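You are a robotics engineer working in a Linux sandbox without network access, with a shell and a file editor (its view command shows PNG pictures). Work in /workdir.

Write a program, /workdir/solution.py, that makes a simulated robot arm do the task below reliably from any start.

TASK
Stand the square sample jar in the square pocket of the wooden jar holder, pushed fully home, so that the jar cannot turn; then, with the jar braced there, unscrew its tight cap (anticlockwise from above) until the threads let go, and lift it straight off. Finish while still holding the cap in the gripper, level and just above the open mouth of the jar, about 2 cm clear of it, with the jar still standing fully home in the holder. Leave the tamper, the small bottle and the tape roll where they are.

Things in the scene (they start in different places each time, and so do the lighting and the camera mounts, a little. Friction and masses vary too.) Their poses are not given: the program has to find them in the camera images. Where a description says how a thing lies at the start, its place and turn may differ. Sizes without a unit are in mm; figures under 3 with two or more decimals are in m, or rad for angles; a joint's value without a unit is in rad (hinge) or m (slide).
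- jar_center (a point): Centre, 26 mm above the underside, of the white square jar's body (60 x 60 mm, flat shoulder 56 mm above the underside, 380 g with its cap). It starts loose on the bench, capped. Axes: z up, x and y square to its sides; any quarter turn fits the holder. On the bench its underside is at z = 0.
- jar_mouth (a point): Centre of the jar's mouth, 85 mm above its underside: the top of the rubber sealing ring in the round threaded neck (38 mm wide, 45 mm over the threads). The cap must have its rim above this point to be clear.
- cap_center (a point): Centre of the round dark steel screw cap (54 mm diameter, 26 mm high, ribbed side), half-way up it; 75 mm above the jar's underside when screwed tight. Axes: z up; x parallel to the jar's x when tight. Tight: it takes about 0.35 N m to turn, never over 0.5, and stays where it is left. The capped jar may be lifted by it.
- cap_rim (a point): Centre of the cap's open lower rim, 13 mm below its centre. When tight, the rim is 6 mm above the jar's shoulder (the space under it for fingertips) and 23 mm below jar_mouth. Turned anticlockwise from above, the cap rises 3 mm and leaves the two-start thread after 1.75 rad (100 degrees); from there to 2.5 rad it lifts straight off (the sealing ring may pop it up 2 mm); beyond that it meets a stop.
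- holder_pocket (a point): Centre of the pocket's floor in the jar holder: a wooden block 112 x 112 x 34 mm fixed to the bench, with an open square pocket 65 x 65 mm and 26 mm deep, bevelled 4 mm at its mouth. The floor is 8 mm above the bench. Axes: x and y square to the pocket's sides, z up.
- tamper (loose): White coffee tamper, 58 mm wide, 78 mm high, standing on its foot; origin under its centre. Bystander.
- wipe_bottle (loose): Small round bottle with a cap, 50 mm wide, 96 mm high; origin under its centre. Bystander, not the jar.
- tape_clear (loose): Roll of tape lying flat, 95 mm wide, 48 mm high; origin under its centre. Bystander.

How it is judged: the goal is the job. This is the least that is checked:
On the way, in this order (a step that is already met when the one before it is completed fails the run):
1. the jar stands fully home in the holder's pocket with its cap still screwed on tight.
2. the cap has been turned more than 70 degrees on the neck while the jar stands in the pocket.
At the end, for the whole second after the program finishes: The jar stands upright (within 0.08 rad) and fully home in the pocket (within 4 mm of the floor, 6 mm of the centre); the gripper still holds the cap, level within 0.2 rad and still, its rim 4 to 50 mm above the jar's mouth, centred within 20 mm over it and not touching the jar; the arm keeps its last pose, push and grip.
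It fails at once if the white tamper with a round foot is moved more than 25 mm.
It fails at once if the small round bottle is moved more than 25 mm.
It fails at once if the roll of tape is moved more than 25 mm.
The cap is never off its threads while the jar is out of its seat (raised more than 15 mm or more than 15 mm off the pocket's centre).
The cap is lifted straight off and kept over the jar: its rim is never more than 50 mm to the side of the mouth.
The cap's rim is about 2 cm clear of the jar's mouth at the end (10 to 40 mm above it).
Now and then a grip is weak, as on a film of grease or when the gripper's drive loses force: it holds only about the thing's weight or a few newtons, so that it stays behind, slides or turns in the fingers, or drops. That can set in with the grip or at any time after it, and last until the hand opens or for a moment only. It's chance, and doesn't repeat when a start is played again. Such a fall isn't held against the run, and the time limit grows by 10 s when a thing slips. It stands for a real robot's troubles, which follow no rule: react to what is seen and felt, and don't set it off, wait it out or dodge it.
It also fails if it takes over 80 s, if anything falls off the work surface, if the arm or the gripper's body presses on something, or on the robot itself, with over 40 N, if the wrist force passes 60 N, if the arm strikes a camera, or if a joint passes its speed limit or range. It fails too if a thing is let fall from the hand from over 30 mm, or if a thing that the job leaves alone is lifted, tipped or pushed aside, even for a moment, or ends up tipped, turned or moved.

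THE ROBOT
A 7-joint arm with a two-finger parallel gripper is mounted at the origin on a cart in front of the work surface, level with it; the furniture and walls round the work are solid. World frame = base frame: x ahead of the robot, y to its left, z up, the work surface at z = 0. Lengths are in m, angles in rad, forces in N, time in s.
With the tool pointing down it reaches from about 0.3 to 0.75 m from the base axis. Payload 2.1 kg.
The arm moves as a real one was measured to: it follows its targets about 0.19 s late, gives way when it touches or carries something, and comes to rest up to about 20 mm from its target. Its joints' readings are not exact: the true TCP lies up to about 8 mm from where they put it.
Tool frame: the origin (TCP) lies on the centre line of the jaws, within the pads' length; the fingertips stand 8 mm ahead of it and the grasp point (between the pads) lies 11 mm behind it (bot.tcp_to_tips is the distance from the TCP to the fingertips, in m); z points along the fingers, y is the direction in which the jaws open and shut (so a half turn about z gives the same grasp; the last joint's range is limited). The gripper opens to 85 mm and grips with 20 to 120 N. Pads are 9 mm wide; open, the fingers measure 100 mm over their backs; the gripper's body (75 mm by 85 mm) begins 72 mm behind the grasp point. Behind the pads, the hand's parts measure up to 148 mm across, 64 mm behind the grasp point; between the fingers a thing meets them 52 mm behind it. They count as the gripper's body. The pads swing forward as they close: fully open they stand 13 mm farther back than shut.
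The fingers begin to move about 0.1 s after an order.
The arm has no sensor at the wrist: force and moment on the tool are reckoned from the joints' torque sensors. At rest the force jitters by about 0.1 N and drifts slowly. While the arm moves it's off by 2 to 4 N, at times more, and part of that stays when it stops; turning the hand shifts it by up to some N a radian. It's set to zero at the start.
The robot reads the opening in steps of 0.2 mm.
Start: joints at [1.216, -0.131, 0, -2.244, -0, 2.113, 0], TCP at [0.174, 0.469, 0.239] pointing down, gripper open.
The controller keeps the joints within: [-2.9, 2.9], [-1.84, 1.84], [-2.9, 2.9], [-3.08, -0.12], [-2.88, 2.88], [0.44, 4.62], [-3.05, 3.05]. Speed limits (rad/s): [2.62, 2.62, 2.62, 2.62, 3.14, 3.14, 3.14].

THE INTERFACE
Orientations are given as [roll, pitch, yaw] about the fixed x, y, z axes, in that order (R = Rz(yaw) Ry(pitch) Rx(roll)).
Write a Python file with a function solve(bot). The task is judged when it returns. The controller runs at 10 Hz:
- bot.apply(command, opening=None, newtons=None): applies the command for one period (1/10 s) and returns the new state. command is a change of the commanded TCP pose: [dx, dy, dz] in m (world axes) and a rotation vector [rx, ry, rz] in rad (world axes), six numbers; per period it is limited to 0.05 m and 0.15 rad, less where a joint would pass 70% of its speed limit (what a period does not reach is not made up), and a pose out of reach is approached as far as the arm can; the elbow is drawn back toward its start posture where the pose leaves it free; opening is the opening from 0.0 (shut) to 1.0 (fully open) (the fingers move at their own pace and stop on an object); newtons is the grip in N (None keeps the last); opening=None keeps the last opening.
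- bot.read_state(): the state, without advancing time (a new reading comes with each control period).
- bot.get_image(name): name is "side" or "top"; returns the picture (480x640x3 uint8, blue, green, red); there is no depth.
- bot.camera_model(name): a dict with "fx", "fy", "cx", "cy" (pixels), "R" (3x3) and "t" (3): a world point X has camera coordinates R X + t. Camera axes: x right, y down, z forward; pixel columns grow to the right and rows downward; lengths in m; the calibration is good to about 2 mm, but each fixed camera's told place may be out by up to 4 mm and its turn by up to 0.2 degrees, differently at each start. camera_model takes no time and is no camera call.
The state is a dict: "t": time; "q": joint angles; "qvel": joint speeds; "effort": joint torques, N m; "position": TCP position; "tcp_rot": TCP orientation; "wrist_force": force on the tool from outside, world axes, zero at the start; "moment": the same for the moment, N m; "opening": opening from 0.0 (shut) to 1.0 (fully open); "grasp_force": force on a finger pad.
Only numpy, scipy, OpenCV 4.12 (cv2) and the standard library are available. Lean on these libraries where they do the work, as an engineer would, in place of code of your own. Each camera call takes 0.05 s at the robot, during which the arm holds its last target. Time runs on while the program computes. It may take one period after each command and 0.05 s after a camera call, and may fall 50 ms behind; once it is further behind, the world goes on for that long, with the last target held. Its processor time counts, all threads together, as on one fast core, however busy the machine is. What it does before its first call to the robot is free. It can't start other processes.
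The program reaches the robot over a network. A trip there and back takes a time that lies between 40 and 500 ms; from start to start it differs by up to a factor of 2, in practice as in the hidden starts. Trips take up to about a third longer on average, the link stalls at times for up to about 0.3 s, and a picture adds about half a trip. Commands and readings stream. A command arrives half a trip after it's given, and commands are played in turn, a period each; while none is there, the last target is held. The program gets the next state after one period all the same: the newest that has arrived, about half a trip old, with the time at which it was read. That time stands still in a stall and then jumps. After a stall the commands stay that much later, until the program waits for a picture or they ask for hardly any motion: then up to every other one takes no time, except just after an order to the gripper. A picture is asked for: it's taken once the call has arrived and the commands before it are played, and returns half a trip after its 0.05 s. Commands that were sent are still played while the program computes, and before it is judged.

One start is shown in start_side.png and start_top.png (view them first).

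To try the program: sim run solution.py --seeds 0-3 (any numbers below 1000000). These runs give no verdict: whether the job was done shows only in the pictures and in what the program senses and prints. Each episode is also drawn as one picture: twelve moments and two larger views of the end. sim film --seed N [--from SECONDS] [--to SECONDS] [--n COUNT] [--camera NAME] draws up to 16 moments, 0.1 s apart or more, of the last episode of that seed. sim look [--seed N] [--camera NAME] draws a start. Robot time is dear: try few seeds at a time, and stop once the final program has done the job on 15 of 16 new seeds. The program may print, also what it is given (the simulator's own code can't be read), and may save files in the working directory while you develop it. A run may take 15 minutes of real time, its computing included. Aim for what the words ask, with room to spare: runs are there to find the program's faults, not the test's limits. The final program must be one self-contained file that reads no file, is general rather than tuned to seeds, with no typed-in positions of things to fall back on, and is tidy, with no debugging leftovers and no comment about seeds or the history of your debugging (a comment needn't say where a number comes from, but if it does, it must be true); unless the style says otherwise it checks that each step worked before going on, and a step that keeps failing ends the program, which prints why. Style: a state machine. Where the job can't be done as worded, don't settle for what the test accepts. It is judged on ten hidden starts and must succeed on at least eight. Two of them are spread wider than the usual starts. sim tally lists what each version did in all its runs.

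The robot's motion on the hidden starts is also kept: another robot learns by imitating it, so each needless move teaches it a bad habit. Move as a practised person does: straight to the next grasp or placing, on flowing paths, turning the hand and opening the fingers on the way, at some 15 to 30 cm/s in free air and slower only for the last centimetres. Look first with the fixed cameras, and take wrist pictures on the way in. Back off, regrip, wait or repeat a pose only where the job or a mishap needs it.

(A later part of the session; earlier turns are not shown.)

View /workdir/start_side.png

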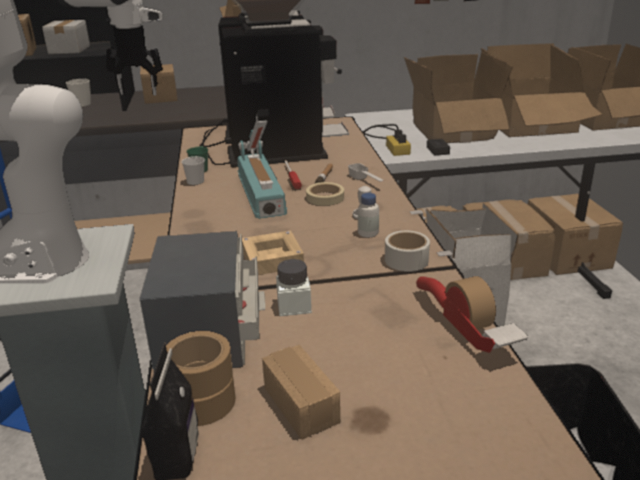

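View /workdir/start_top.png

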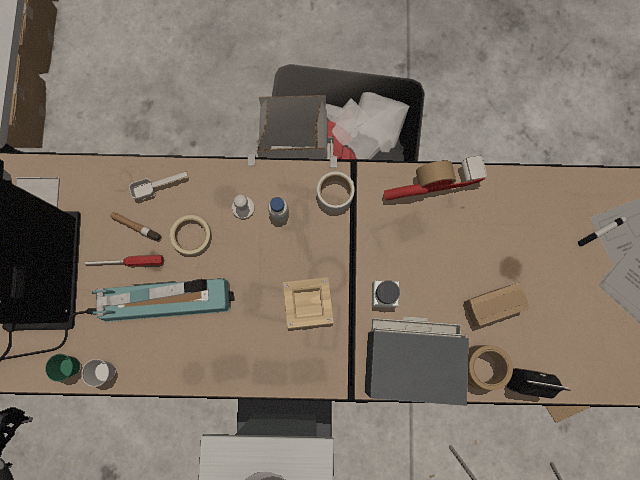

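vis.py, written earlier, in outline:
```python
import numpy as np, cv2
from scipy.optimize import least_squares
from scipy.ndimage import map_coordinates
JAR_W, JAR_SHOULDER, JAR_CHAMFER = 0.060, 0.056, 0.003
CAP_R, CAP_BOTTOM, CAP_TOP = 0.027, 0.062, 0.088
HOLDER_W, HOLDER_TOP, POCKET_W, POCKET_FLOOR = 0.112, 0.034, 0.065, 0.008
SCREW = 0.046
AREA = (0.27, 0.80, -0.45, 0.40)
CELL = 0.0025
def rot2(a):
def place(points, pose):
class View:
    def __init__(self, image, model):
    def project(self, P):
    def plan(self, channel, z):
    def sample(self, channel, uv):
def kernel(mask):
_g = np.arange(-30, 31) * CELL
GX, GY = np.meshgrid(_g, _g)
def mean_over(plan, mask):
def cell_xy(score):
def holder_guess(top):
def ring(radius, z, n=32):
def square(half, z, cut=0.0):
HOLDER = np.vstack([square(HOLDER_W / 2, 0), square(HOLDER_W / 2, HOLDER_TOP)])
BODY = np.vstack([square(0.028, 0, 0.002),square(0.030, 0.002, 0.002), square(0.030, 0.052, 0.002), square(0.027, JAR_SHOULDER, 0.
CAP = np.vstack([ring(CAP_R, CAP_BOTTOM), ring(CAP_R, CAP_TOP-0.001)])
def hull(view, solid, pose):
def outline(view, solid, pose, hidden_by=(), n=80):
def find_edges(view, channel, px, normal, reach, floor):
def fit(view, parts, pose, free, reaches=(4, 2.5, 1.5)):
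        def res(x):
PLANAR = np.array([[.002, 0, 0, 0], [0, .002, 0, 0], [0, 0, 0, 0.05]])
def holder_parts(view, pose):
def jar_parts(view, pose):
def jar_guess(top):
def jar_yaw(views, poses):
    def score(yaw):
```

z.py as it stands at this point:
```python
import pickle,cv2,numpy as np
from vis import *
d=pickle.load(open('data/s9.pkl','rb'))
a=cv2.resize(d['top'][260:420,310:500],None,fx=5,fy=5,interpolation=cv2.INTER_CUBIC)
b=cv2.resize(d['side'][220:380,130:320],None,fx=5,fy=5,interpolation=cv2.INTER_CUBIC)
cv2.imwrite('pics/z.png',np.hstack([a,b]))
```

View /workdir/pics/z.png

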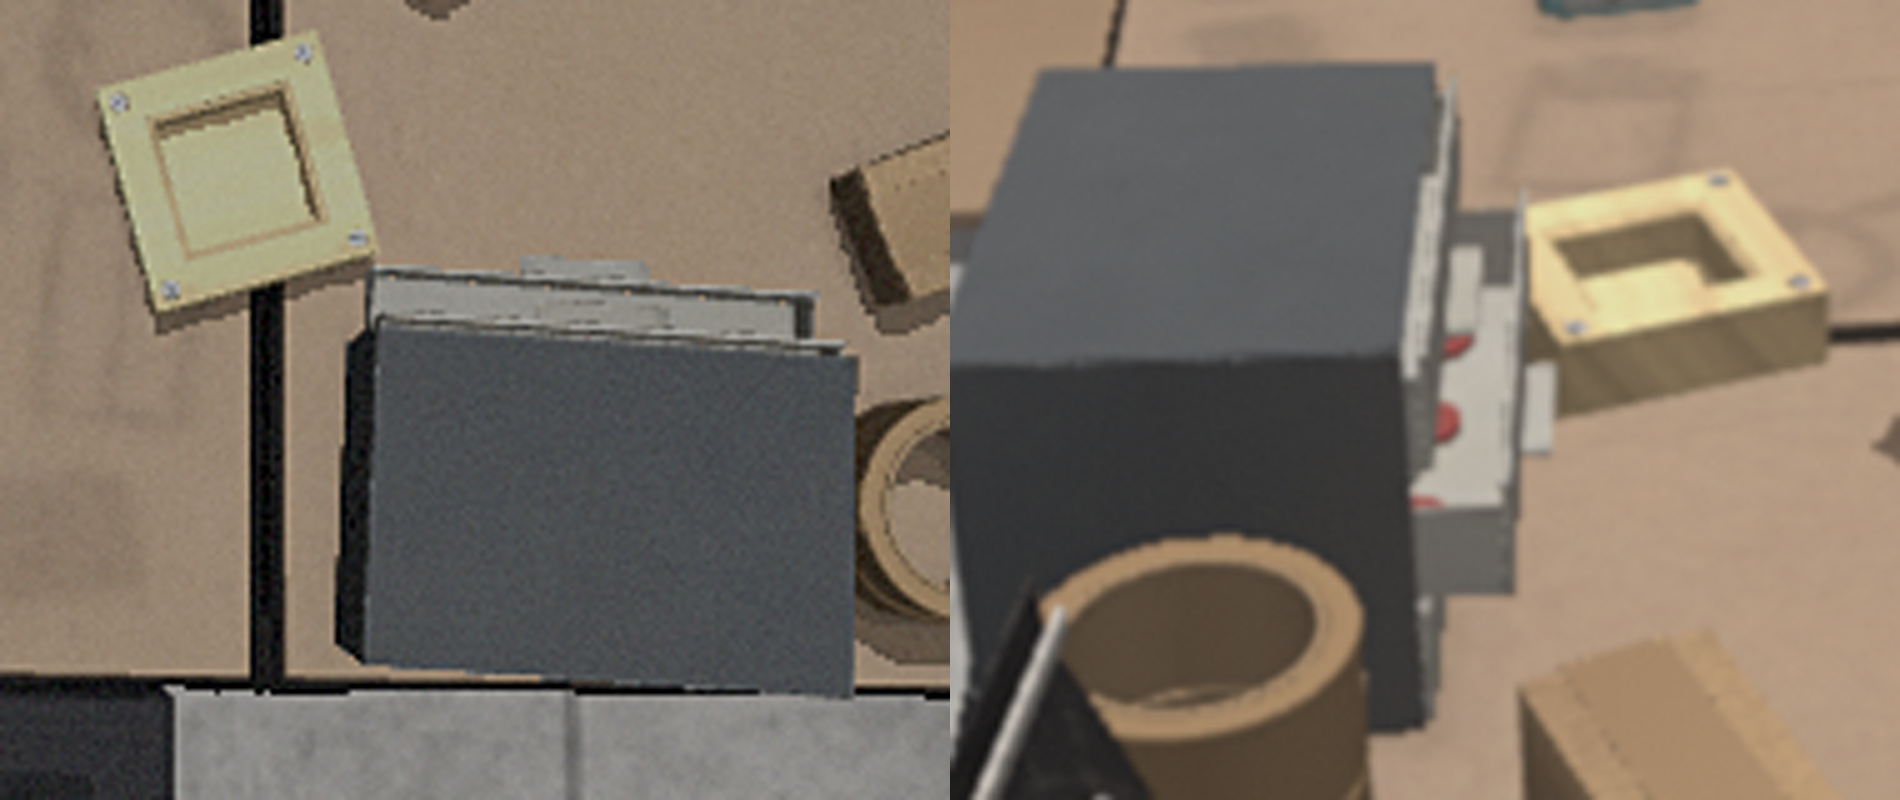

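```bash
cd /workdir; cat > z.py <<'E'
import pickle,cv2,numpy as np
from vis import *
d=pickle.load(open('data/s9.pkl','rb'))
T=View(d['top'],d['top_m']);S=View(d['side'],d['side_m'])
def tri(a,b):
    a=np.array(a)/5+[310,260]-.5;b=(np.array(b)-[950,0])/5+[130,220]-.5
    r=least_squares(lambda X:np.r_[T.project(X)-a,S.project(X)-b],[.4,-.3,.1]);print(r.x.round(3),r.fun.round(1))
tri((378,332),(1435,65));tri((858,358),(1398,350));tri((366,660),(1042,72));tri((372,268),(1523,192));tri((815,295),(1510,490));tri((522,258),(1555,365))
E
python3 z.py
```

```text
[ 0.401 -0.238  0.15 ] [ 0.1  1.9  1.6 -0.2]
[ 0.391 -0.447  0.151] [ 0.1  2.7  1.9 -0.2]
[ 0.26  -0.232  0.151] [ 0.3  2.9  2.5 -0.1]
[ 0.432 -0.241  0.096] [ 0.   2.2  1.8 -0.2]
[ 0.422 -0.444  0.095] [ 0.1  2.   1.4 -0.1]
[ 0.44  -0.315  0.063] [ 0.   2.   1.6 -0.2]
```

```bash
cd /workdir; cat > exp_common.py <<'E'
import pickle
from scipy.spatial.transform import Rotation as Rot
class Arm:
    def __init__(s,bot):
        s.bot=bot; s.s=bot.read_state(); s.cmd=np.append(s.s['position'],s.s['tcp_rot'][2]); s.log=[]; s.pics=[]; s.tag=''
    def step(s,goal,opening=None,n=None):
        d=goal-s.cmd; s.cmd=goal.copy()
        s.s=s.bot.apply([*d[:3],0,0,d[3]],opening,n); s.log.append((s.tag,s.cmd.copy(),s.s))
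    def go(s,d,T,tag):
        s.tag=tag;a=s.cmd.copy();n=int(round(T*10))
        for i in range(1,n+1):
            u=i/n; s.step(a+np.array(d)*(u*u*(3-2*u)))
    def hold(s,n,o=None,N=None):
        for i in range(n): s.step(s.cmd,o,N)
    def pose(s): return np.append(s.s['position'],s.s['tcp_rot'][2])
    def pic(s,name):
        im=s.bot.get_image(name); s.pics.append((s.tag,name,im,s.bot.read_state()))
E
cat > e1_body.py <<'E'
def solve(bot):
    a=Arm(bot)
    M={n:bot.camera_model(n) for n in('top','side')}
    a.pic('top');a.pic('side')
    top=View(a.pics[0][2],M['top'])
    h,q=fit(top,holder_parts,holder_guess(top)[1],PLANAR)
    j=np.array([*jar_guess(top)[1],0,0]); j[3]=jar_yaw([top],[j]); j,qj=fit(top,jar_parts,j,PLANAR)
    print(h,j)
    try:
        g=np.array([j[0],j[1],0.20,-0.1])
        a.go(g-a.cmd,4,'approach'); a.hold(8); a.pic('side');a.pic('top')
        a.go([0,0,-0.08,0],1,'down'); a.hold(8); a.pic('side');a.pic('top')
        g[2]=0.12
        for k in range(2):
            a.go(g-a.pose(),0.3,'corr'); a.hold(7)
        a.pic('side')
        g[2]=0.074
        a.go(g-a.pose(),0.8,'down2'); a.hold(6); a.pic('side')
        a.tag='close';a.hold(12,0.0,80); a.pic('side');a.pic('top')
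        z0=a.pose()[2]
        a.go([0,0,0.06,0],0.8,'lift'); a.hold(8); a.pic('side')
        dy=(h[3]-j[3]+np.pi/4)%(np.pi/2)-np.pi/4
        g=np.array([h[0],h[1],z0+0.05,a.pose()[3]+dy])
        a.go(g-a.pose(),1.5,'carry'); a.hold(7)
        a.go(g-a.pose(),0.3,'corr'); a.hold(7); a.pic('side');a.pic('top')
        a.tag='insert'
        f0=a.s['wrist_force'][2]
        for i in range(50):
            a.step(a.cmd+[0,0,-0.003,0])
            if a.s['wrist_force'][2]-f0>12: break
        a.hold(6); a.pic('side')
        if a.pose()[2]<z0+0.014:
            a.go([0,0,0,2.25],3,'turn'); a.hold(8); a.pic('side')
            a.go([0,0,0.055,0],1.5,'off'); a.hold(8); a.pic('side');a.pic('top')
    finally:
        pickle.dump((a.log,a.pics,M,h,j),open('/workdir/data/e1_%d.pkl'%(h[0]*1000),'wb'))
E
cat vis.py exp_common.py e1_body.py > e1.py; sim run e1.py --seeds 4; cat > show.py <<'E'
import pickle,sys,numpy as np
np.set_printoptions(suppress=True,precision=1,linewidth=220,floatmode='fixed')
log=pickle.load(open(sys.argv[1],'rb'))[0]
for tag,c,s in log:
    if len(sys.argv)>2 and tag not in sys.argv[2:]: continue
    p=s['position']*1e3;r=s['tcp_rot']
    f=lambda v,k=1:' '.join('%6.*f'%(k,x) for x in v)
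    print('%-8s %5.2f c'%(tag,s['t']),f(c[:3]*1e3),'%5.2f'%c[3],'| p',f(p),'%5.2f'%r[2],'| rp',f([(r[0]%(2*np.pi)-np.pi)*57.3,r[1]*57.3]),'| F',f(s['wrist_force']),'| M',f(s['moment'],2),'| %.1f %.0f'%(s['opening']*85,s['grasp_force']))
E
python3 show.py data/e1_593.pkl
```

```text
seed 4: ran (24.05 s, 0.07 s of it while the program computed)
  peaks (forces smoothed over 0.04 s; joint_speed as a share of its limit): {'wrist_N': 9.53, 'joint_speed': 0.3}
  printed:
    [0.59366462 0.05202814 0.         1.14893947] [ 0.53920415 -0.38425707  0.          1.14005484]
seed 4 drawn, picture: /workdir/pics/film_21_4.png
1 run
approach  0.70 c  174.3  467.1  237.1  1.21 | p  173.6  468.6  237.1  1.22 | rp    0.0    0.2 | F    0.0    0.1   -0.1 | M   0.02  -0.01   0.00 | 85.1 0
approach  0.80 c  176.3  462.4  236.9  1.21 | p  173.6  468.6  237.1  1.22 | rp    0.0    0.2 | F    0.1   -0.1    0.1 | M   0.01   0.00   0.00 | 85.1 0
approach  0.90 c  179.5  455.0  236.5  1.19 | p  173.6  468.6  237.1  1.22 | rp   -0.0    0.2 | F    0.1    0.0   -0.1 | M   0.01  -0.02   0.01 | 85.1 0
approach  1.00 c  183.8  444.8  236.1  1.18 | p  173.7  468.6  237.1  1.22 | rp    0.0    0.2 | F    0.0    0.3    0.1 | M   0.05  -0.01   0.01 | 85.1 0
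approach  1.11 c  189.3  432.0  235.5  1.16 | p  174.7  467.5  236.4  1.21 | rp    0.0    0.3 | F   -0.2   -0.1    0.4 | M  -0.02   0.01   0.00 | 85.1 0
approach  1.20 c  195.8  416.8  234.9  1.14 | p  177.1  464.4  234.6  1.21 | rp    0.0    0.6 | F    0.7    0.7    0.4 | M   0.07  -0.12   0.06 | 85.1 0
approach  1.29 c  203.3  399.4  234.1  1.11 | p  181.0  458.5  232.5  1.19 | rp    0.1    0.9 | F    1.2    1.9    0.3 | M   0.23  -0.18   0.09 | 85.1 0
approach  1.40 c  211.6  379.9  233.3  1.08 | p  187.1  447.9  230.7  1.17 | rp    0.2    1.2 | F    1.3    2.0    1.7 | M   0.17  -0.22   0.09 | 85.1 0
approach  1.50 c  220.8  358.5  232.3  1.05 | p  193.7  434.9  230.0  1.15 | rp    0.3    1.4 | F    1.2    1.3    0.6 | M   0.15  -0.19   0.08 | 85.1 0
approach  1.60 c  230.7  335.4  231.3  1.01 | p  201.4  419.0  229.8  1.12 | rp    0.3    1.5 | F   -0.3    1.8    0.2 | M   0.26   0.00   0.01 | 85.1 0
approach  1.70 c  241.3  310.6  230.3  0.97 | p  210.1  400.7  229.8  1.10 | rp    0.3    1.5 | F    1.5    1.9   -1.7 | M   0.41  -0.25   0.11 | 85.1 0
approach  1.80 c  252.6  284.4  229.1  0.93 | p  219.7  380.1  229.5  1.06 | rp    0.2    1.5 | F    1.4    1.7    0.1 | M   0.30  -0.23   0.09 | 85.1 0
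approach  1.89 c  264.4  256.9  227.9  0.89 | p  229.3  359.6  229.0  1.03 | rp    0.2    1.5 | F    0.7    1.8    0.2 | M   0.28  -0.10   0.04 | 85.1 0
approach  2.01 c  276.6  228.3  226.7  0.85 | p  242.3  331.5  228.1  0.98 | rp    0.0    1.4 | F    2.3    1.4   -0.4 | M   0.25  -0.38   0.15 | 85.1 0
approach  2.11 c  289.3  198.8  225.4  0.80 | p  254.3  305.7  227.1  0.94 | rp   -0.0    1.2 | F    0.3    2.0   -0.1 | M   0.34  -0.09   0.03 | 85.1 0
approach  2.20 c  302.3  168.4  224.1  0.75 | p  266.0  280.9  226.1  0.90 | rp   -0.0    1.0 | F    0.4    3.6    0.6 | M   0.50  -0.06   0.01 | 85.1 0
approach  2.31 c  315.6  137.4  222.7  0.70 | p  280.2  250.1  224.8  0.86 | rp   -0.0    0.7 | F   -1.0    3.5    0.6 | M   0.50   0.14  -0.08 | 85.1 0
approach  2.41 c  329.1  105.9  221.3  0.66 | p  293.2  220.1  223.5  0.81 | rp   -0.0    0.5 | F    0.7    2.4    0.3 | M   0.36  -0.12   0.03 | 85.1 0
approach  2.50 c  342.7   74.1  220.0  0.61 | p  304.9  191.6  222.5  0.77 | rp   -0.0    0.4 | F    1.7    3.3   -0.8 | M   0.60  -0.25   0.05 | 85.1 0
approach  2.60 c  356.4   42.2  218.6  0.56 | p  317.5  159.9  221.6  0.72 | rp    0.0    0.2 | F    0.7    3.4    1.2 | M   0.46  -0.13   0.01 | 85.1 0
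approach  2.69 c  370.1   10.2  217.2  0.51 | p  328.9  130.5  220.9  0.68 | rp    0.1   -0.0 | F   -0.3    3.5    0.2 | M   0.56   0.06  -0.08 | 85.1 0
approach  2.81 c  383.7  -21.6  215.8  0.46 | p  341.7   92.5  219.3  0.62 | rp    0.2   -0.0 | F    3.8    3.6    1.8 | M   0.49  -0.53   0.11 | 85.1 0
approach  2.91 c  397.2  -53.0  214.4  0.41 | p  349.3   60.0  217.1  0.58 | rp    0.5    0.1 | F    1.4    3.1    0.5 | M   0.45  -0.21   0.01 | 85.1 0
approach  3.00 c  410.5  -84.0  213.1  0.36 | p  356.4   31.2  216.6  0.53 | rp    0.8    0.0 | F    0.9    1.9   -0.6 | M   0.30  -0.17   0.01 | 85.1 0
approach  3.11 c  423.5 -114.4  211.8  0.32 | p  367.7   -1.4  217.1  0.48 | rp    1.1   -0.4 | F   -0.2    3.1    1.0 | M   0.43   0.03  -0.08 | 85.1 0
approach  3.20 c  436.2 -144.0  210.5  0.27 | p  378.8  -29.1  217.5  0.44 | rp    1.1   -0.7 | F    2.1    2.7   -0.1 | M   0.46  -0.32   0.01 | 85.1 0
approach  3.30 c  448.5 -172.6  209.2  0.23 | p  391.4  -60.7  217.1  0.39 | rp    0.8   -0.8 | F    1.6    3.9    1.6 | M   0.55  -0.20  -0.05 | 85.1 0
approach  3.40 c  460.2 -200.0  208.0  0.18 | p  403.8  -91.3  216.1  0.34 | rp    0.6   -0.8 | F    3.1    3.0    0.3 | M   0.47  -0.45   0.03 | 85.1 0
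approach  3.51 c  471.5 -226.2  206.9  0.14 | p  417.1 -122.5  214.8  0.29 | rp    0.7   -0.8 | F    2.1    3.6    0.6 | M   0.54  -0.32  -0.03 | 85.1 0
approach  3.60 c  482.1 -251.0  205.8  0.11 | p  428.2 -148.1  213.8  0.25 | rp    0.8   -0.7 | F    2.8    3.8    0.3 | M   0.57  -0.38  -0.03 | 85.1 0
approach  3.71 c  492.0 -274.2  204.8  0.07 | p  441.0 -177.5  212.7  0.21 | rp    0.9   -0.7 | F    0.2    3.1    0.5 | M   0.47  -0.00  -0.12 | 85.1 0
approach  3.80 c  501.2 -295.6  203.9  0.04 | p  451.8 -201.7  211.8  0.17 | rp    0.9   -0.7 | F    0.8    4.1    0.7 | M   0.65  -0.11  -0.14 | 85.1 0
approach  3.91 c  509.5 -315.0  203.0  0.01 | p  464.9 -229.6  210.6  0.12 | rp    0.8   -0.8 | F    1.7    5.3   -2.1 | M   0.94  -0.37  -0.16 | 85.1 0
approach  3.97 c  517.0 -332.4  202.3 -0.02 | p  472.0 -244.3  209.8  0.10 | rp    0.6   -0.9 | F    1.1    3.5    0.3 | M   0.59  -0.14  -0.12 | 85.1 0
approach  3.97 c  523.5 -347.6  201.6 -0.04 | p  472.0 -244.3  209.8  0.10 | rp    0.6   -0.9 | F    1.1    3.5    0.3 | M   0.59  -0.14  -0.12 | 85.1 0
approach  4.21 c  529.0 -360.4  201.0 -0.06 | p  496.9 -301.3  205.1  0.02 | rp   -0.5   -1.1 | F    3.1    1.9    0.7 | M   0.41  -0.43  -0.05 | 85.1 0
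approach  4.31 c  533.3 -370.6  200.6 -0.08 | p  502.1 -315.2  201.7  0.00 | rp   -0.9   -0.7 | F    2.2    0.6    0.6 | M   0.22  -0.31  -0.03 | 85.1 0
approach  4.40 c  536.6 -378.1  200.3 -0.09 | p  505.4 -319.5  198.8 -0.00 | rp   -1.1   -0.3 | F    1.2    3.6   -0.4 | M   0.60  -0.19  -0.11 | 85.1 0
approach  4.50 c  538.5 -382.7  200.1 -0.10 | p  510.6 -324.4  198.6 -0.01 | rp   -0.9   -0.4 | F    2.3    4.8   -0.8 | M   0.74  -0.38  -0.09 | 85.1 0
approach  4.60 c  539.2 -384.3  200.0 -0.10 | p  516.1 -335.6  200.6 -0.03 | rp   -0.8   -0.5 | F    1.3    5.4   -0.2 | M   0.87  -0.22  -0.18 | 85.1 0
approach  4.71 c  539.2 -384.3  200.0 -0.10 | p  521.0 -351.4  202.0 -0.06 | rp   -0.8   -0.6 | F    1.9    4.4    0.0 | M   0.76  -0.29  -0.17 | 85.1 0
approach  4.79 c  539.2 -384.3  200.0 -0.10 | p  524.2 -362.7  201.8 -0.07 | rp   -0.9   -0.6 | F    2.5    2.1    1.3 | M   0.41  -0.36  -0.05 | 85.1 0
approach  4.91 c  539.2 -384.3  200.0 -0.10 | p  528.5 -374.9  199.9 -0.09 | rp   -1.0   -0.4 | F    3.3    4.1   -0.1 | M   0.73  -0.51  -0.13 | 85.1 0
approach  5.01 c  539.2 -384.3  200.0 -0.10 | p  531.9 -381.4  197.8 -0.09 | rp   -1.0   -0.3 | F    2.0    4.7   -0.7 | M   0.80  -0.36  -0.18 | 85.1 0
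approach  5.09 c  539.2 -384.3  200.0 -0.10 | p  534.5 -384.1  196.3 -0.09 | rp   -1.0   -0.3 | F    1.5    5.4   -0.5 | M   0.90  -0.28  -0.23 | 85.1 0
approach  5.20 c  539.2 -384.3  200.0 -0.10 | p  537.1 -384.6  195.2 -0.09 | rp   -0.7   -0.4 | F    1.8    4.8   -0.4 | M   0.82  -0.31  -0.19 | 85.1 0
approach  5.31 c  539.2 -384.3  200.0 -0.10 | p  539.2 -383.7  194.9 -0.09 | rp   -0.4   -0.7 | F    1.9    4.1    0.3 | M   0.66  -0.27  -0.14 | 85.1 0
approach  5.40 c  539.2 -384.3  200.0 -0.10 | p  540.4 -383.2  194.8 -0.08 | rp   -0.2   -0.8 | F    1.6    4.8    0.2 | M   0.76  -0.25  -0.18 | 85.1 0
down      6.30 c  539.2 -384.3  197.8 -0.10 | p  542.1 -384.4  192.8 -0.08 | rp   -0.0   -0.7 | F    1.6    4.7    0.1 | M   0.75  -0.25  -0.18 | 85.1 0
down      6.39 c  539.2 -384.3  191.7 -0.10 | p  542.1 -384.4  192.8 -0.08 | rp   -0.0   -0.7 | F    1.5    4.5    0.3 | M   0.72  -0.23  -0.16 | 85.1 0
down      6.49 c  539.2 -384.3  182.7 -0.10 | p  542.1 -384.4  192.8 -0.08 | rp   -0.0   -0.7 | F    1.7    4.4    0.5 | M   0.70  -0.24  -0.17 | 85.1 0
down      6.59 c  539.2 -384.3  171.8 -0.10 | p  542.1 -384.1  192.2 -0.08 | rp    0.0   -0.6 | F    1.4    4.3    0.9 | M   0.66  -0.20  -0.16 | 85.1 0
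down      6.69 c  539.2 -384.3  160.0 -0.10 | p  542.1 -383.4  191.0 -0.08 | rp    0.1   -0.6 | F    2.4    3.5    0.9 | M   0.54  -0.34  -0.10 | 85.1 0
down      6.80 c  539.2 -384.3  148.2 -0.10 | p  541.4 -382.5  187.3 -0.08 | rp    0.4   -0.3 | F    2.9    3.5    1.8 | M   0.49  -0.41  -0.08 | 85.1 0
down      6.89 c  539.2 -384.3  137.3 -0.10 | p  539.9 -381.5  180.6 -0.08 | rp    0.7    0.0 | F    3.6    2.8    1.3 | M   0.42  -0.56  -0.03 | 85.1 0
down      7.00 c  539.2 -384.3  128.3 -0.10 | p  539.4 -381.4  168.8 -0.08 | rp    0.8    0.2 | F    2.5    2.1    1.1 | M   0.33  -0.37  -0.04 | 85.1 0
down      7.09 c  539.2 -384.3  122.2 -0.10 | p  539.3 -381.5  156.9 -0.08 | rp    0.8    0.2 | F    2.0    2.6    1.3 | M   0.39  -0.28  -0.08 | 85.1 0
down      7.19 c  539.2 -384.3  120.0 -0.10 | p  539.1 -381.5  143.9 -0.08 | rp    0.8    0.3 | F    3.6    3.3    0.3 | M   0.51  -0.57  -0.07 | 85.1 0
down      7.30 c  539.2 -384.3  120.0 -0.10 | p  539.0 -381.4  131.7 -0.08 | rp    0.8    0.4 | F    4.2    3.9    0.9 | M   0.58  -0.59  -0.09 | 85.1 0
down      7.39 c  539.2 -384.3  120.0 -0.10 | p  538.9 -381.4  123.9 -0.08 | rp    0.8    0.5 | F    3.5    4.8    0.2 | M   0.73  -0.51  -0.16 | 85.1 0
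down      7.50 c  539.2 -384.3  120.0 -0.10 | p  538.9 -381.5  118.8 -0.08 | rp    0.8    0.6 | F    1.8    4.1   -0.9 | M   0.64  -0.34  -0.16 | 85.1 0
down      7.60 c  539.2 -384.3  120.0 -0.10 | p  538.9 -381.5  117.5 -0.08 | rp    0.8    0.6 | F    1.9    4.2   -0.6 | M   0.68  -0.35  -0.16 | 85.1 0
down      7.69 c  539.2 -384.3  120.0 -0.10 | p  539.0 -381.7  117.3 -0.08 | rp    0.8    0.6 | F    1.9    4.0   -0.7 | M   0.66  -0.35  -0.16 | 85.1 0
down      7.79 c  539.2 -384.3  120.0 -0.10 | p  539.0 -381.9  117.0 -0.08 | rp    0.8    0.6 | F    2.3    4.3   -1.0 | M   0.70  -0.44  -0.15 | 85.1 0
down      7.89 c  539.2 -384.3  120.0 -0.10 | p  539.0 -382.0  116.7 -0.08 | rp    0.8    0.6 | F    2.6    4.4   -1.3 | M   0.72  -0.50  -0.16 | 85.1 0
down      8.00 c  539.2 -384.3  120.0 -0.10 | p  539.1 -382.0  116.4 -0.08 | rp    0.8    0.6 | F    2.5    4.8   -1.1 | M   0.79  -0.49  -0.18 | 85.1 0
corr      8.72 c  539.2 -384.9  120.9 -0.10 | p  539.1 -382.0  115.5 -0.08 | rp    0.8    0.6 | F    2.8    5.1   -1.3 | M   0.81  -0.54  -0.18 | 85.1 0
corr      8.81 c  539.3 -386.0  122.7 -0.11 | p  539.1 -382.0  115.5 -0.08 | rp    0.8    0.6 | F    2.7    4.8   -1.2 | M   0.80  -0.53  -0.17 | 85.1 0
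corr      8.91 c  539.4 -386.6  123.6 -0.12 | p  539.1 -382.0  115.5 -0.08 | rp    0.8    0.6 | F    2.9    5.0   -1.0 | M   0.78  -0.53  -0.17 | 85.1 0
corr      9.01 c  539.4 -386.6  123.6 -0.12 | p  539.0 -382.1  115.4 -0.09 | rp    0.8    0.6 | F    2.7    4.9   -1.3 | M   0.81  -0.52  -0.18 | 85.1 0
corr      9.12 c  539.4 -386.6  123.6 -0.12 | p  538.6 -382.5  115.3 -0.09 | rp    0.8    0.7 | F    3.1    4.7   -0.7 | M   0.78  -0.54  -0.17 | 85.1 0
corr      9.21 c  539.4 -386.6  123.6 -0.12 | p  538.3 -383.1  115.5 -0.10 | rp    0.8    0.7 | F    2.6    5.4   -0.1 | M   0.83  -0.46  -0.20 | 85.1 0
corr      9.32 c  539.4 -386.6  123.6 -0.12 | p  538.0 -383.6  115.9 -0.10 | rp    0.8    0.6 | F    2.4    4.8   -0.7 | M   0.75  -0.44  -0.18 | 85.1 0
corr      9.42 c  539.4 -386.6  123.6 -0.12 | p  538.0 -383.8  116.2 -0.10 | rp    0.8    0.6 | F    2.2    4.8   -0.5 | M   0.76  -0.40  -0.19 | 85.1 0
corr      9.51 c  539.4 -386.6  123.6 -0.12 | p  538.1 -383.7  116.4 -0.10 | rp    0.8    0.6 | F    2.3    4.7   -0.1 | M   0.74  -0.41  -0.18 | 85.1 0
corr      9.61 c  539.4 -386.6  123.6 -0.12 | p  538.1 -383.6  116.3 -0.10 | rp    0.8    0.6 | F    2.4    4.3   -0.3 | M   0.69  -0.43  -0.16 | 85.1 0
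corr      9.72 c  539.6 -386.7  124.6 -0.12 | p  538.2 -383.4  116.3 -0.10 | rp    0.8    0.6 | F    2.6    4.4   -0.3 | M   0.69  -0.46  -0.15 | 85.1 0
corr      9.81 c  540.1 -387.1  126.4 -0.12 | p  538.2 -383.4  116.2 -0.10 | rp    0.8    0.6 | F    2.9    4.2   -0.4 | M   0.66  -0.48  -0.14 | 85.1 0
corr      9.92 c  540.4 -387.2  127.3 -0.12 | p  538.1 -383.4  116.2 -0.10 | rp    0.8    0.6 | F    2.7    4.2   -0.4 | M   0.68  -0.46  -0.14 | 85.1 0
corr     10.01 c  540.4 -387.2  127.3 -0.12 | p  538.3 -383.6  116.5 -0.10 | rp    0.8    0.6 | F    2.6    4.2   -0.6 | M   0.68  -0.46  -0.15 | 85.1 0
corr     10.10 c  540.4 -387.2  127.3 -0.12 | p  538.9 -384.0  117.3 -0.10 | rp    0.8    0.5 | F    2.5    4.8   -1.0 | M   0.77  -0.46  -0.18 | 85.1 0
corr     10.21 c  540.4 -387.2  127.3 -0.12 | p  539.8 -384.5  118.7 -0.10 | rp    0.7    0.4 | F    2.2    4.8   -0.1 | M   0.76  -0.36  -0.19 | 85.1 0
corr     10.31 c  540.4 -387.2  127.3 -0.12 | p  540.4 -384.9  119.6 -0.10 | rp    0.6    0.3 | F    1.6    4.3   -0.0 | M   0.68  -0.27  -0.18 | 85.1 0
corr     10.40 c  540.4 -387.2  127.3 -0.12 | p  540.5 -384.9  119.9 -0.10 | rp    0.6    0.3 | F    1.3    4.4    0.0 | M   0.65  -0.23  -0.18 | 85.1 0
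corr     10.52 c  540.4 -387.2  127.3 -0.12 | p  540.5 -384.9  119.9 -0.10 | rp    0.6    0.3 | F    1.1    4.2    0.1 | M   0.66  -0.20  -0.18 | 85.1 0
corr     10.61 c  540.4 -387.2  127.3 -0.12 | p  540.4 -384.9  119.8 -0.10 | rp    0.6    0.3 | F    1.2    4.4    0.2 | M   0.67  -0.20  -0.19 | 85.1 0
down2    11.03 c  540.4 -387.2  125.3 -0.12 | p  540.4 -384.8  119.6 -0.10 | rp    0.7    0.3 | F    1.0    4.4    0.0 | M   0.69  -0.19  -0.20 | 85.1 0
down2    11.12 c  540.2 -387.1  120.2 -0.12 | p  540.4 -384.8  119.6 -0.10 | rp    0.7    0.3 | F    1.1    4.3    0.1 | M   0.69  -0.19  -0.19 | 85.1 0
down2    11.22 c  540.0 -387.0  112.8 -0.12 | p  540.4 -384.8  119.6 -0.10 | rp    0.7    0.3 | F    1.1    4.3    0.3 | M   0.69  -0.18  -0.19 | 85.1 0
down2    11.33 c  539.8 -386.9  104.4 -0.12 | p  540.4 -384.7  119.5 -0.10 | rp    0.7    0.3 | F    1.1    4.5    0.3 | M   0.69  -0.17  -0.20 | 85.1 0
down2    11.42 c  539.6 -386.8   96.0 -0.12 | p  540.4 -384.6  119.4 -0.10 | rp    0.7    0.3 | F    0.7    4.7    0.6 | M   0.72  -0.15  -0.21 | 85.1 0
down2    11.53 c  539.4 -386.7   88.7 -0.12 | p  540.1 -384.4  117.5 -0.10 | rp    0.8    0.4 | F    0.9    4.3    0.8 | M   0.67  -0.13  -0.19 | 85.1 0
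down2    11.63 c  539.2 -386.6   83.5 -0.12 | p  539.8 -384.3  111.6 -0.10 | rp    0.8    0.3 | F    2.3    4.7    0.2 | M   0.76  -0.40  -0.17 | 85.1 0
down2    11.72 c  539.2 -386.6   81.5 -0.12 | p  539.4 -384.2  104.7 -0.10 | rp    0.8    0.4 | F    3.6    4.2    0.8 | M   0.62  -0.54  -0.12 | 85.1 0
down2    11.83 c  539.2 -386.6   81.5 -0.12 | p  538.9 -384.0   94.0 -0.10 | rp    0.8    0.4 | F    2.9    4.0    0.5 | M   0.63  -0.44  -0.13 | 85.1 0
down2    11.93 c  539.2 -386.6   81.5 -0.12 | p  538.6 -383.9   86.6 -0.10 | rp    0.8    0.5 | F    2.8    3.3    0.6 | M   0.51  -0.45  -0.09 | 85.1 0
down2    12.03 c  539.2 -386.6   81.5 -0.12 | p  538.5 -383.8   81.1 -0.10 | rp    0.8    0.6 | F    2.9    3.9    0.1 | M   0.62  -0.44  -0.14 | 85.1 0
down2    12.13 c  539.2 -386.6   81.5 -0.12 | p  538.4 -383.8   79.4 -0.10 | rp    0.8    0.6 | F    3.1    3.9    0.2 | M   0.61  -0.51  -0.12 | 85.1 0
down2    12.22 c  539.2 -386.6   81.5 -0.12 | p  538.6 -383.8   79.4 -0.10 | rp    0.8    0.6 | F    3.2    4.2   -0.1 | M   0.66  -0.53  -0.13 | 85.1 0
down2    12.33 c  539.2 -386.6   81.5 -0.12 | p  538.6 -383.9   79.4 -0.10 | rp    0.8    0.6 | F    3.3    4.2    0.2 | M   0.65  -0.55  -0.12 | 85.1 0
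close    12.73 c  539.2 -386.6   81.5 -0.12 | p  538.6 -383.9   79.3 -0.10 | rp    0.8    0.6 | F    3.4    4.2    0.2 | M   0.67  -0.54  -0.13 | 85.1 0
close    12.83 c  539.2 -386.6   81.5 -0.12 | p  538.6 -383.9   79.3 -0.10 | rp    0.8    0.6 | F    3.5    4.2    0.2 | M   0.66  -0.54  -0.13 | 85.1 0
close    12.94 c  539.2 -386.6   81.5 -0.12 | p  538.6 -383.9   79.3 -0.10 | rp    0.8    0.6 | F    3.2    4.2    0.2 | M   0.64  -0.53  -0.13 | 80.3 0
close    13.04 c  539.2 -386.6   81.5 -0.12 | p  538.7 -384.3   79.4 -0.10 | rp    0.7    0.6 | F    3.1    2.2    1.7 | M   0.09  -0.39  -0.14 | 65.5 1
close    13.13 c  539.2 -386.6   81.5 -0.12 | p  538.7 -386.4   79.8 -0.10 | rp    0.5    0.4 | F    1.8    7.1    8.3 | M   1.66  -0.31  -0.20 | 51.9 14
close    13.24 c  539.2 -386.6   81.5 -0.12 | p  539.3 -386.2   81.0 -0.10 | rp    0.5    0.3 | F    1.0    4.9    4.4 | M   0.65   0.05  -0.18 | 48.6 85
close    13.33 c  539.2 -386.6   81.5 -0.12 | p  539.0 -386.4   80.9 -0.10 | rp    0.5    0.4 | F    2.5    4.8    3.0 | M   0.69  -0.29  -0.19 | 48.6 71
close    13.43 c  539.2 -386.6   81.5 -0.12 | p  538.9 -386.3   80.7 -0.10 | rp    0.5    0.4 | F    2.2    5.1    0.7 | M   0.59  -0.29  -0.22 | 51.1 14
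close    13.53 c  539.2 -386.6   81.5 -0.12 | p  538.9 -386.3   80.6 -0.10 | rp    0.5    0.4 | F    2.1    5.0    0.4 | M   0.64  -0.28  -0.22 | 51.4 10
close    13.63 c  539.2 -386.6   81.5 -0.12 | p  538.8 -386.3   80.6 -0.10 | rp    0.5    0.4 | F    2.3    4.9    0.6 | M   0.64  -0.29  -0.21 | 51.4 10
close    13.74 c  539.2 -386.6   81.5 -0.12 | p  538.8 -386.3   80.6 -0.10 | rp    0.5    0.4 | F    2.4    5.0    0.7 | M   0.64  -0.31  -0.22 | 51.4 10
close    13.84 c  539.2 -386.6   81.5 -0.12 | p  538.8 -386.3   80.6 -0.10 | rp    0.5    0.4 | F    2.4    4.8    0.8 | M   0.64  -0.32  -0.22 | 51.4 10
lift     14.53 c  539.2 -386.6   84.1 -0.12 | p  538.8 -386.3   80.6 -0.10 | rp    0.5    0.4 | F    2.5    5.0    1.1 | M   0.63  -0.34  -0.22 | 51.4 10
lift     14.62 c  539.2 -386.6   90.9 -0.12 | p  538.8 -386.3   80.6 -0.10 | rp    0.5    0.4 | F    2.5    4.9    1.2 | M   0.63  -0.35  -0.21 | 51.4 10
lift     14.72 c  539.2 -386.6  100.5 -0.12 | p  538.8 -386.3   80.6 -0.10 | rp    0.5    0.4 | F    2.5    4.9    1.1 | M   0.63  -0.34  -0.22 | 51.4 10
lift     14.82 c  539.2 -386.6  111.5 -0.12 | p  538.8 -386.3   80.5 -0.10 | rp    0.5    0.4 | F    2.6    4.9    1.2 | M   0.62  -0.35  -0.22 | 51.4 10
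lift     14.93 c  539.2 -386.6  122.5 -0.12 | p  539.0 -386.4   81.2 -0.10 | rp    0.5    0.3 | F    2.0    5.2   -0.2 | M   0.77  -0.20  -0.18 | 51.4 10
lift     15.03 c  539.2 -386.6  132.1 -0.12 | p  540.4 -386.7   84.6 -0.10 | rp    0.4    0.1 | F    1.5    3.8   -1.6 | M   0.62  -0.15  -0.11 | 51.6 9
lift     15.12 c  539.2 -386.6  138.9 -0.12 | p  541.6 -386.9   90.7 -0.10 | rp    0.3   -0.2 | F    2.9    2.4   -4.5 | M   0.38  -0.42  -0.04 | 46.8 85
lift     15.22 c  539.2 -386.6  141.5 -0.12 | p  541.9 -386.3   98.6 -0.10 | rp    0.3   -0.2 | F    2.4    4.0   -5.0 | M   0.66  -0.40  -0.13 | 46.8 85
lift     15.32 c  539.2 -386.6  141.5 -0.12 | p  542.2 -385.9  108.3 -0.10 | rp    0.3   -0.2 | F    2.3    3.4   -5.0 | M   0.58  -0.37  -0.10 | 46.8 85
lift     15.43 c  539.2 -386.6  141.5 -0.12 | p  542.5 -385.9  118.0 -0.10 | rp    0.3   -0.3 | F    1.2    4.0   -2.3 | M   0.59  -0.11  -0.16 | 46.8 85
lift     15.52 c  539.2 -386.6  141.5 -0.12 | p  542.5 -386.0  124.6 -0.10 | rp    0.3   -0.4 | F    1.9    3.1   -3.5 | M   0.52  -0.30  -0.10 | 46.8 85
lift     15.63 c  539.2 -386.6  141.5 -0.12 | p  542.3 -386.1  128.3 -0.10 | rp    0.3   -0.5 | F    2.0    3.4   -3.0 | M   0.53  -0.28  -0.11 | 46.8 85
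lift     15.72 c  539.2 -386.6  141.5 -0.12 | p  542.1 -386.1  128.5 -0.10 | rp    0.3   -0.5 | F    2.1    3.3   -3.7 | M   0.52  -0.27  -0.11 | 46.8 85
lift     15.82 c  539.2 -386.6  141.5 -0.12 | p  541.9 -386.0  128.4 -0.10 | rp    0.3   -0.4 | F    1.9    3.4   -3.1 | M   0.52  -0.23  -0.11 | 46.8 85
lift     15.93 c  539.2 -386.6  141.5 -0.12 | p  541.9 -385.9  128.4 -0.10 | rp    0.3   -0.4 | F    2.1    3.4   -3.0 | M   0.51  -0.27  -0.10 | 46.8 85
lift     16.02 c  539.2 -386.6  141.5 -0.12 | p  541.9 -385.9  128.4 -0.10 | rp    0.3   -0.4 | F    2.0    3.3   -3.2 | M   0.51  -0.26  -0.11 | 46.8 85
carry    16.44 c  539.8 -381.0  141.5 -0.12 | p  541.9 -385.9  128.4 -0.10 | rp    0.3   -0.4 | F    1.7    3.2   -3.2 | M   0.50  -0.21  -0.11 | 46.8 85
carry    16.53 c  541.7 -365.3  141.6 -0.12 | p  541.9 -385.9  128.4 -0.10 | rp    0.3   -0.4 | F    1.8    3.2   -3.2 | M   0.50  -0.22  -0.11 | 46.8 85
carry    16.63 c  544.6 -341.1  141.8 -0.12 | p  542.0 -385.7  128.4 -0.10 | rp    0.3   -0.4 | F    1.5    3.1   -3.3 | M   0.47  -0.18  -0.12 | 46.8 85
carry    16.73 c  548.3 -309.8  141.9 -0.12 | p  543.2 -383.8  128.3 -0.10 | rp    0.3   -0.4 | F    1.0    2.3   -2.7 | M   0.34  -0.11  -0.11 | 46.8 85
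carry    16.83 c  552.6 -273.1  142.1 -0.11 | p  546.2 -376.4  127.4 -0.10 | rp    0.6   -0.3 | F    0.6    0.3   -2.9 | M   0.06  -0.07  -0.09 | 46.8 85
carry    16.93 c  557.4 -232.5  142.3 -0.11 | p  549.5 -359.3  125.7 -0.11 | rp    0.9    0.1 | F    0.2   -0.2   -3.3 | M  -0.05   0.00  -0.10 | 46.8 85
carry    17.03 c  562.5 -189.5  142.5 -0.11 | p  554.0 -331.4  124.9 -0.11 | rp    1.3    0.7 | F    1.7    2.0   -4.0 | M   0.32  -0.21  -0.16 | 46.8 85
carry    17.13 c  567.7 -145.8  142.7 -0.11 | p  560.6 -294.7  125.4 -0.11 | rp    1.4    1.0 | F    0.4    1.1   -3.4 | M   0.17  -0.06  -0.13 | 46.8 85
carry    17.23 c  572.7 -102.9  143.0 -0.11 | p  567.7 -252.0  126.7 -0.10 | rp    1.4    1.2 | F    3.2    1.9   -4.0 | M   0.27  -0.54  -0.07 | 46.8 85
carry    17.34 c  577.5  -62.2  143.2 -0.11 | p  573.7 -201.9  128.3 -0.10 | rp    1.4    1.3 | F    2.6    4.1   -3.4 | M   0.57  -0.43  -0.16 | 46.8 85
carry    17.44 c  581.9  -25.5  143.4 -0.11 | p  577.5 -155.1  129.7 -0.10 | rp    1.4    1.4 | F    3.1    4.0   -3.1 | M   0.54  -0.48  -0.13 | 46.8 85
carry    17.53 c  585.6    5.7  143.5 -0.11 | p  579.8 -113.5  130.8 -0.10 | rp    1.3    1.5 | F    1.1    5.8   -3.3 | M   0.81  -0.22  -0.25 | 46.8 85
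carry    17.63 c  588.4   30.0  143.6 -0.11 | p  581.7  -70.7  131.7 -0.10 | rp    1.2    1.6 | F    1.3    3.4   -3.3 | M   0.52  -0.23  -0.13 | 46.8 85
carry    17.74 c  590.3   45.7  143.7 -0.11 | p  583.6  -29.4  132.4 -0.09 | rp    1.0    1.7 | F    2.7    3.9   -4.7 | M   0.60  -0.45  -0.07 | 46.8 84
carry    17.82 c  591.0   51.3  143.7 -0.11 | p  584.5   -2.6  132.7 -0.09 | rp    0.9    1.6 | F    2.8    4.6   -2.6 | M   0.67  -0.48  -0.13 | 46.8 84
carry    17.94 c  591.0   51.3  143.7 -0.11 | p  584.1   27.7  133.0 -0.09 | rp    0.8    1.6 | F    1.6    4.6   -4.6 | M   0.67  -0.35  -0.13 | 46.8 84
carry    18.03 c  591.0   51.3  143.7 -0.11 | p  583.1   44.6  133.0 -0.09 | rp    0.7    1.6 | F    1.8    3.3   -3.4 | M   0.45  -0.34  -0.03 | 46.8 84
carry    18.13 c  591.0   51.3  143.7 -0.11 | p  582.2   55.1  133.0 -0.09 | rp    0.6    1.6 | F    3.2    3.8   -2.9 | M   0.53  -0.52  -0.03 | 46.8 84
carry    18.23 c  591.0   51.3  143.7 -0.11 | p  581.9   57.8  133.1 -0.09 | rp    0.6    1.6 | F    2.8    2.4   -3.3 | M   0.34  -0.47   0.00 | 46.8 84
carry    18.34 c  591.0   51.3  143.7 -0.11 | p  582.1   55.3  133.0 -0.09 | rp    0.6    1.6 | F    3.9    1.5   -3.8 | M   0.24  -0.67   0.03 | 46.8 84
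carry    18.43 c  591.0   51.3  143.7 -0.11 | p  582.4   52.5  132.9 -0.10 | rp    0.5    1.6 | F    3.2    2.0   -3.8 | M   0.32  -0.56  -0.04 | 46.8 84
carry    18.53 c  591.0   51.3  143.7 -0.11 | p  582.6   50.5  132.8 -0.10 | rp    0.4    1.6 | F    3.1    2.2   -3.8 | M   0.37  -0.53  -0.06 | 46.8 84
corr     18.64 c  593.8   51.7  143.2 -0.11 | p  582.7   50.0  132.7 -0.10 | rp    0.3    1.6 | F    2.5    2.1   -3.9 | M   0.35  -0.46  -0.06 | 46.8 84
corr     18.74 c  599.1   52.4  142.1 -0.10 | p  582.7   50.4  132.7 -0.10 | rp    0.2    1.6 | F    2.2    2.5   -3.9 | M   0.39  -0.39  -0.08 | 46.8 84
corr     18.83 c  602.0   52.8  141.5 -0.10 | p  582.8   50.6  132.6 -0.10 | rp    0.2    1.6 | F    1.9    2.7   -3.4 | M   0.43  -0.35  -0.09 | 46.8 84
corr     18.93 c  602.0   52.8  141.5 -0.10 | p  583.4   50.8  133.1 -0.10 | rp    0.1    1.5 | F    1.6    2.4   -3.4 | M   0.38  -0.27  -0.08 | 46.8 84
corr     19.03 c  602.0   52.8  141.5 -0.10 | p  585.7   51.0  134.1 -0.10 | rp    0.1    1.3 | F    1.5    1.6   -3.4 | M   0.27  -0.29  -0.04 | 46.8 84
corr     19.14 c  602.0   52.8  141.5 -0.10 | p  589.4   51.5  134.7 -0.10 | rp    0.1    1.1 | F    1.5    2.6   -3.7 | M   0.42  -0.30  -0.10 | 46.8 84
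corr     19.23 c  602.0   52.8  141.5 -0.10 | p  591.7   51.8  134.3 -0.10 | rp    0.1    1.0 | F    1.7    3.4   -4.3 | M   0.54  -0.35  -0.12 | 46.8 84
corr     19.33 c  602.0   52.8  141.5 -0.10 | p  592.8   51.7  133.3 -0.10 | rp    0.0    1.0 | F    1.7    2.9   -4.4 | M   0.52  -0.32  -0.12 | 46.8 84
corr     19.44 c  602.0   52.8  141.5 -0.10 | p  593.1   51.5  132.5 -0.10 | rp   -0.1    1.0 | F    1.4    3.1   -3.7 | M   0.51  -0.29  -0.12 | 46.8 84
corr     19.53 c  602.0   52.8  141.5 -0.10 | p  593.2   51.3  132.3 -0.10 | rp   -0.1    1.1 | F    1.7    3.4   -3.4 | M   0.56  -0.30  -0.13 | 46.8 84
insert   20.24 c  602.0   52.8  138.5 -0.10 | p  593.6   50.6  132.4 -0.10 | rp   -0.3    1.0 | F    1.3    4.2   -3.6 | M   0.69  -0.25  -0.18 | 46.8 84
insert   20.34 c  602.0   52.8  135.5 -0.10 | p  593.6   50.6  132.4 -0.10 | rp   -0.3    1.0 | F    1.4    4.2   -3.4 | M   0.68  -0.25  -0.18 | 46.8 84
insert   20.44 c  602.0   52.8  132.5 -0.10 | p  593.6   50.6  132.4 -0.10 | rp   -0.3    1.0 | F    1.6    4.6   -3.2 | M   0.71  -0.28  -0.18 | 46.8 84
insert   20.55 c  602.0   52.8  129.5 -0.10 | p  593.3   50.4  131.7 -0.10 | rp   -0.4    1.1 | F    1.7    3.7   -2.8 | M   0.63  -0.29  -0.15 | 46.8 84
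insert   20.64 c  602.0   52.8  126.5 -0.10 | p  592.9   50.3  130.2 -0.10 | rp   -0.4    1.2 | F    1.5    3.9   -3.1 | M   0.62  -0.25  -0.16 | 46.8 84
insert   20.75 c  602.0   52.8  123.5 -0.10 | p  593.0   50.2  127.5 -0.10 | rp   -0.5    1.2 | F    1.1    3.8   -3.1 | M   0.60  -0.19  -0.17 | 46.8 84
insert   20.85 c  602.0   52.8  120.5 -0.10 | p  593.4   50.2  124.4 -0.10 | rp   -0.5    1.3 | F    1.4    3.0   -1.9 | M   0.46  -0.19  -0.13 | 46.8 84
insert   20.94 c  602.0   52.8  117.5 -0.10 | p  593.8   50.2  121.3 -0.10 | rp   -0.5    1.3 | F    0.5    3.5   -2.7 | M   0.57  -0.09  -0.18 | 46.8 84
insert   21.05 c  602.0   52.8  114.5 -0.10 | p  595.7   49.8  120.1 -0.10 | rp   -0.5    1.0 | F   -0.5    4.3    0.0 | M   0.82   0.14  -0.25 | 46.8 84
insert   21.14 c  602.0   52.8  111.5 -0.10 | p  595.9   49.8  119.9 -0.10 | rp   -0.5    0.9 | F   -1.2    4.2    1.2 | M   0.77   0.27  -0.26 | 46.8 84
insert   21.25 c  602.0   52.8  108.5 -0.10 | p  596.6   49.8  119.6 -0.10 | rp   -0.6    0.8 | F   -0.8    3.5    3.0 | M   0.63   0.24  -0.22 | 46.8 84
insert   21.34 c  602.0   52.8  105.5 -0.10 | p  597.5   49.5  119.1 -0.10 | rp   -0.6    0.6 | F   -1.0    3.5    3.8 | M   0.66   0.29  -0.23 | 46.8 83
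insert   21.44 c  602.0   52.8  102.5 -0.10 | p  598.4   49.1  118.5 -0.10 | rp   -0.6    0.5 | F   -0.6    3.6    4.9 | M   0.65   0.25  -0.24 | 46.8 83
insert   21.55 c  602.0   52.8   99.5 -0.10 | p  599.4   48.4  117.5 -0.10 | rp   -0.6    0.3 | F   -0.8    3.6    5.9 | M   0.59   0.29  -0.26 | 46.8 83
insert   21.64 c  602.0   52.8   96.5 -0.10 | p  600.3   47.7  116.5 -0.10 | rp   -0.6    0.2 | F   -0.2    4.0    7.1 | M   0.61   0.20  -0.28 | 46.8 83
insert   21.74 c  602.0   52.8   93.5 -0.10 | p  601.5   46.9  115.3 -0.10 | rp   -0.6    0.0 | F    0.7    3.7    8.7 | M   0.50   0.07  -0.25 | 46.8 83
insert   21.84 c  602.0   52.8   93.5 -0.10 | p  602.8   46.2  114.2 -0.10 | rp   -0.6   -0.2 | F    0.8    3.4    9.8 | M   0.45   0.05  -0.25 | 46.8 82
insert   21.94 c  602.0   52.8   93.5 -0.10 | p  604.0   45.6  113.2 -0.10 | rp   -0.6   -0.4 | F    1.5    2.1   10.5 | M   0.22  -0.13  -0.21 | 46.8 82
insert   22.04 c  602.0   52.8   93.5 -0.10 | p  605.5   45.0  112.1 -0.10 | rp   -0.6   -0.6 | F    3.1    3.2   10.5 | M   0.40  -0.44  -0.24 | 46.8 82
insert   22.14 c  602.0   52.8   93.5 -0.10 | p  606.5   44.5  111.3 -0.10 | rp   -0.6   -0.8 | F    3.0    2.4   10.6 | M   0.32  -0.45  -0.22 | 46.8 81
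insert   22.23 c  602.0   52.8   93.5 -0.10 | p  606.9   44.3  111.0 -0.10 | rp   -0.6   -0.9 | F    3.2    2.9   10.7 | M   0.43  -0.48  -0.23 | 46.8 81
insert   22.33 c  602.0   52.8   93.5 -0.10 | p  607.0   44.5  111.1 -0.10 | rp   -0.6   -0.9 | F    3.2    3.0   10.7 | M   0.41  -0.50  -0.24 | 46.8 81
```

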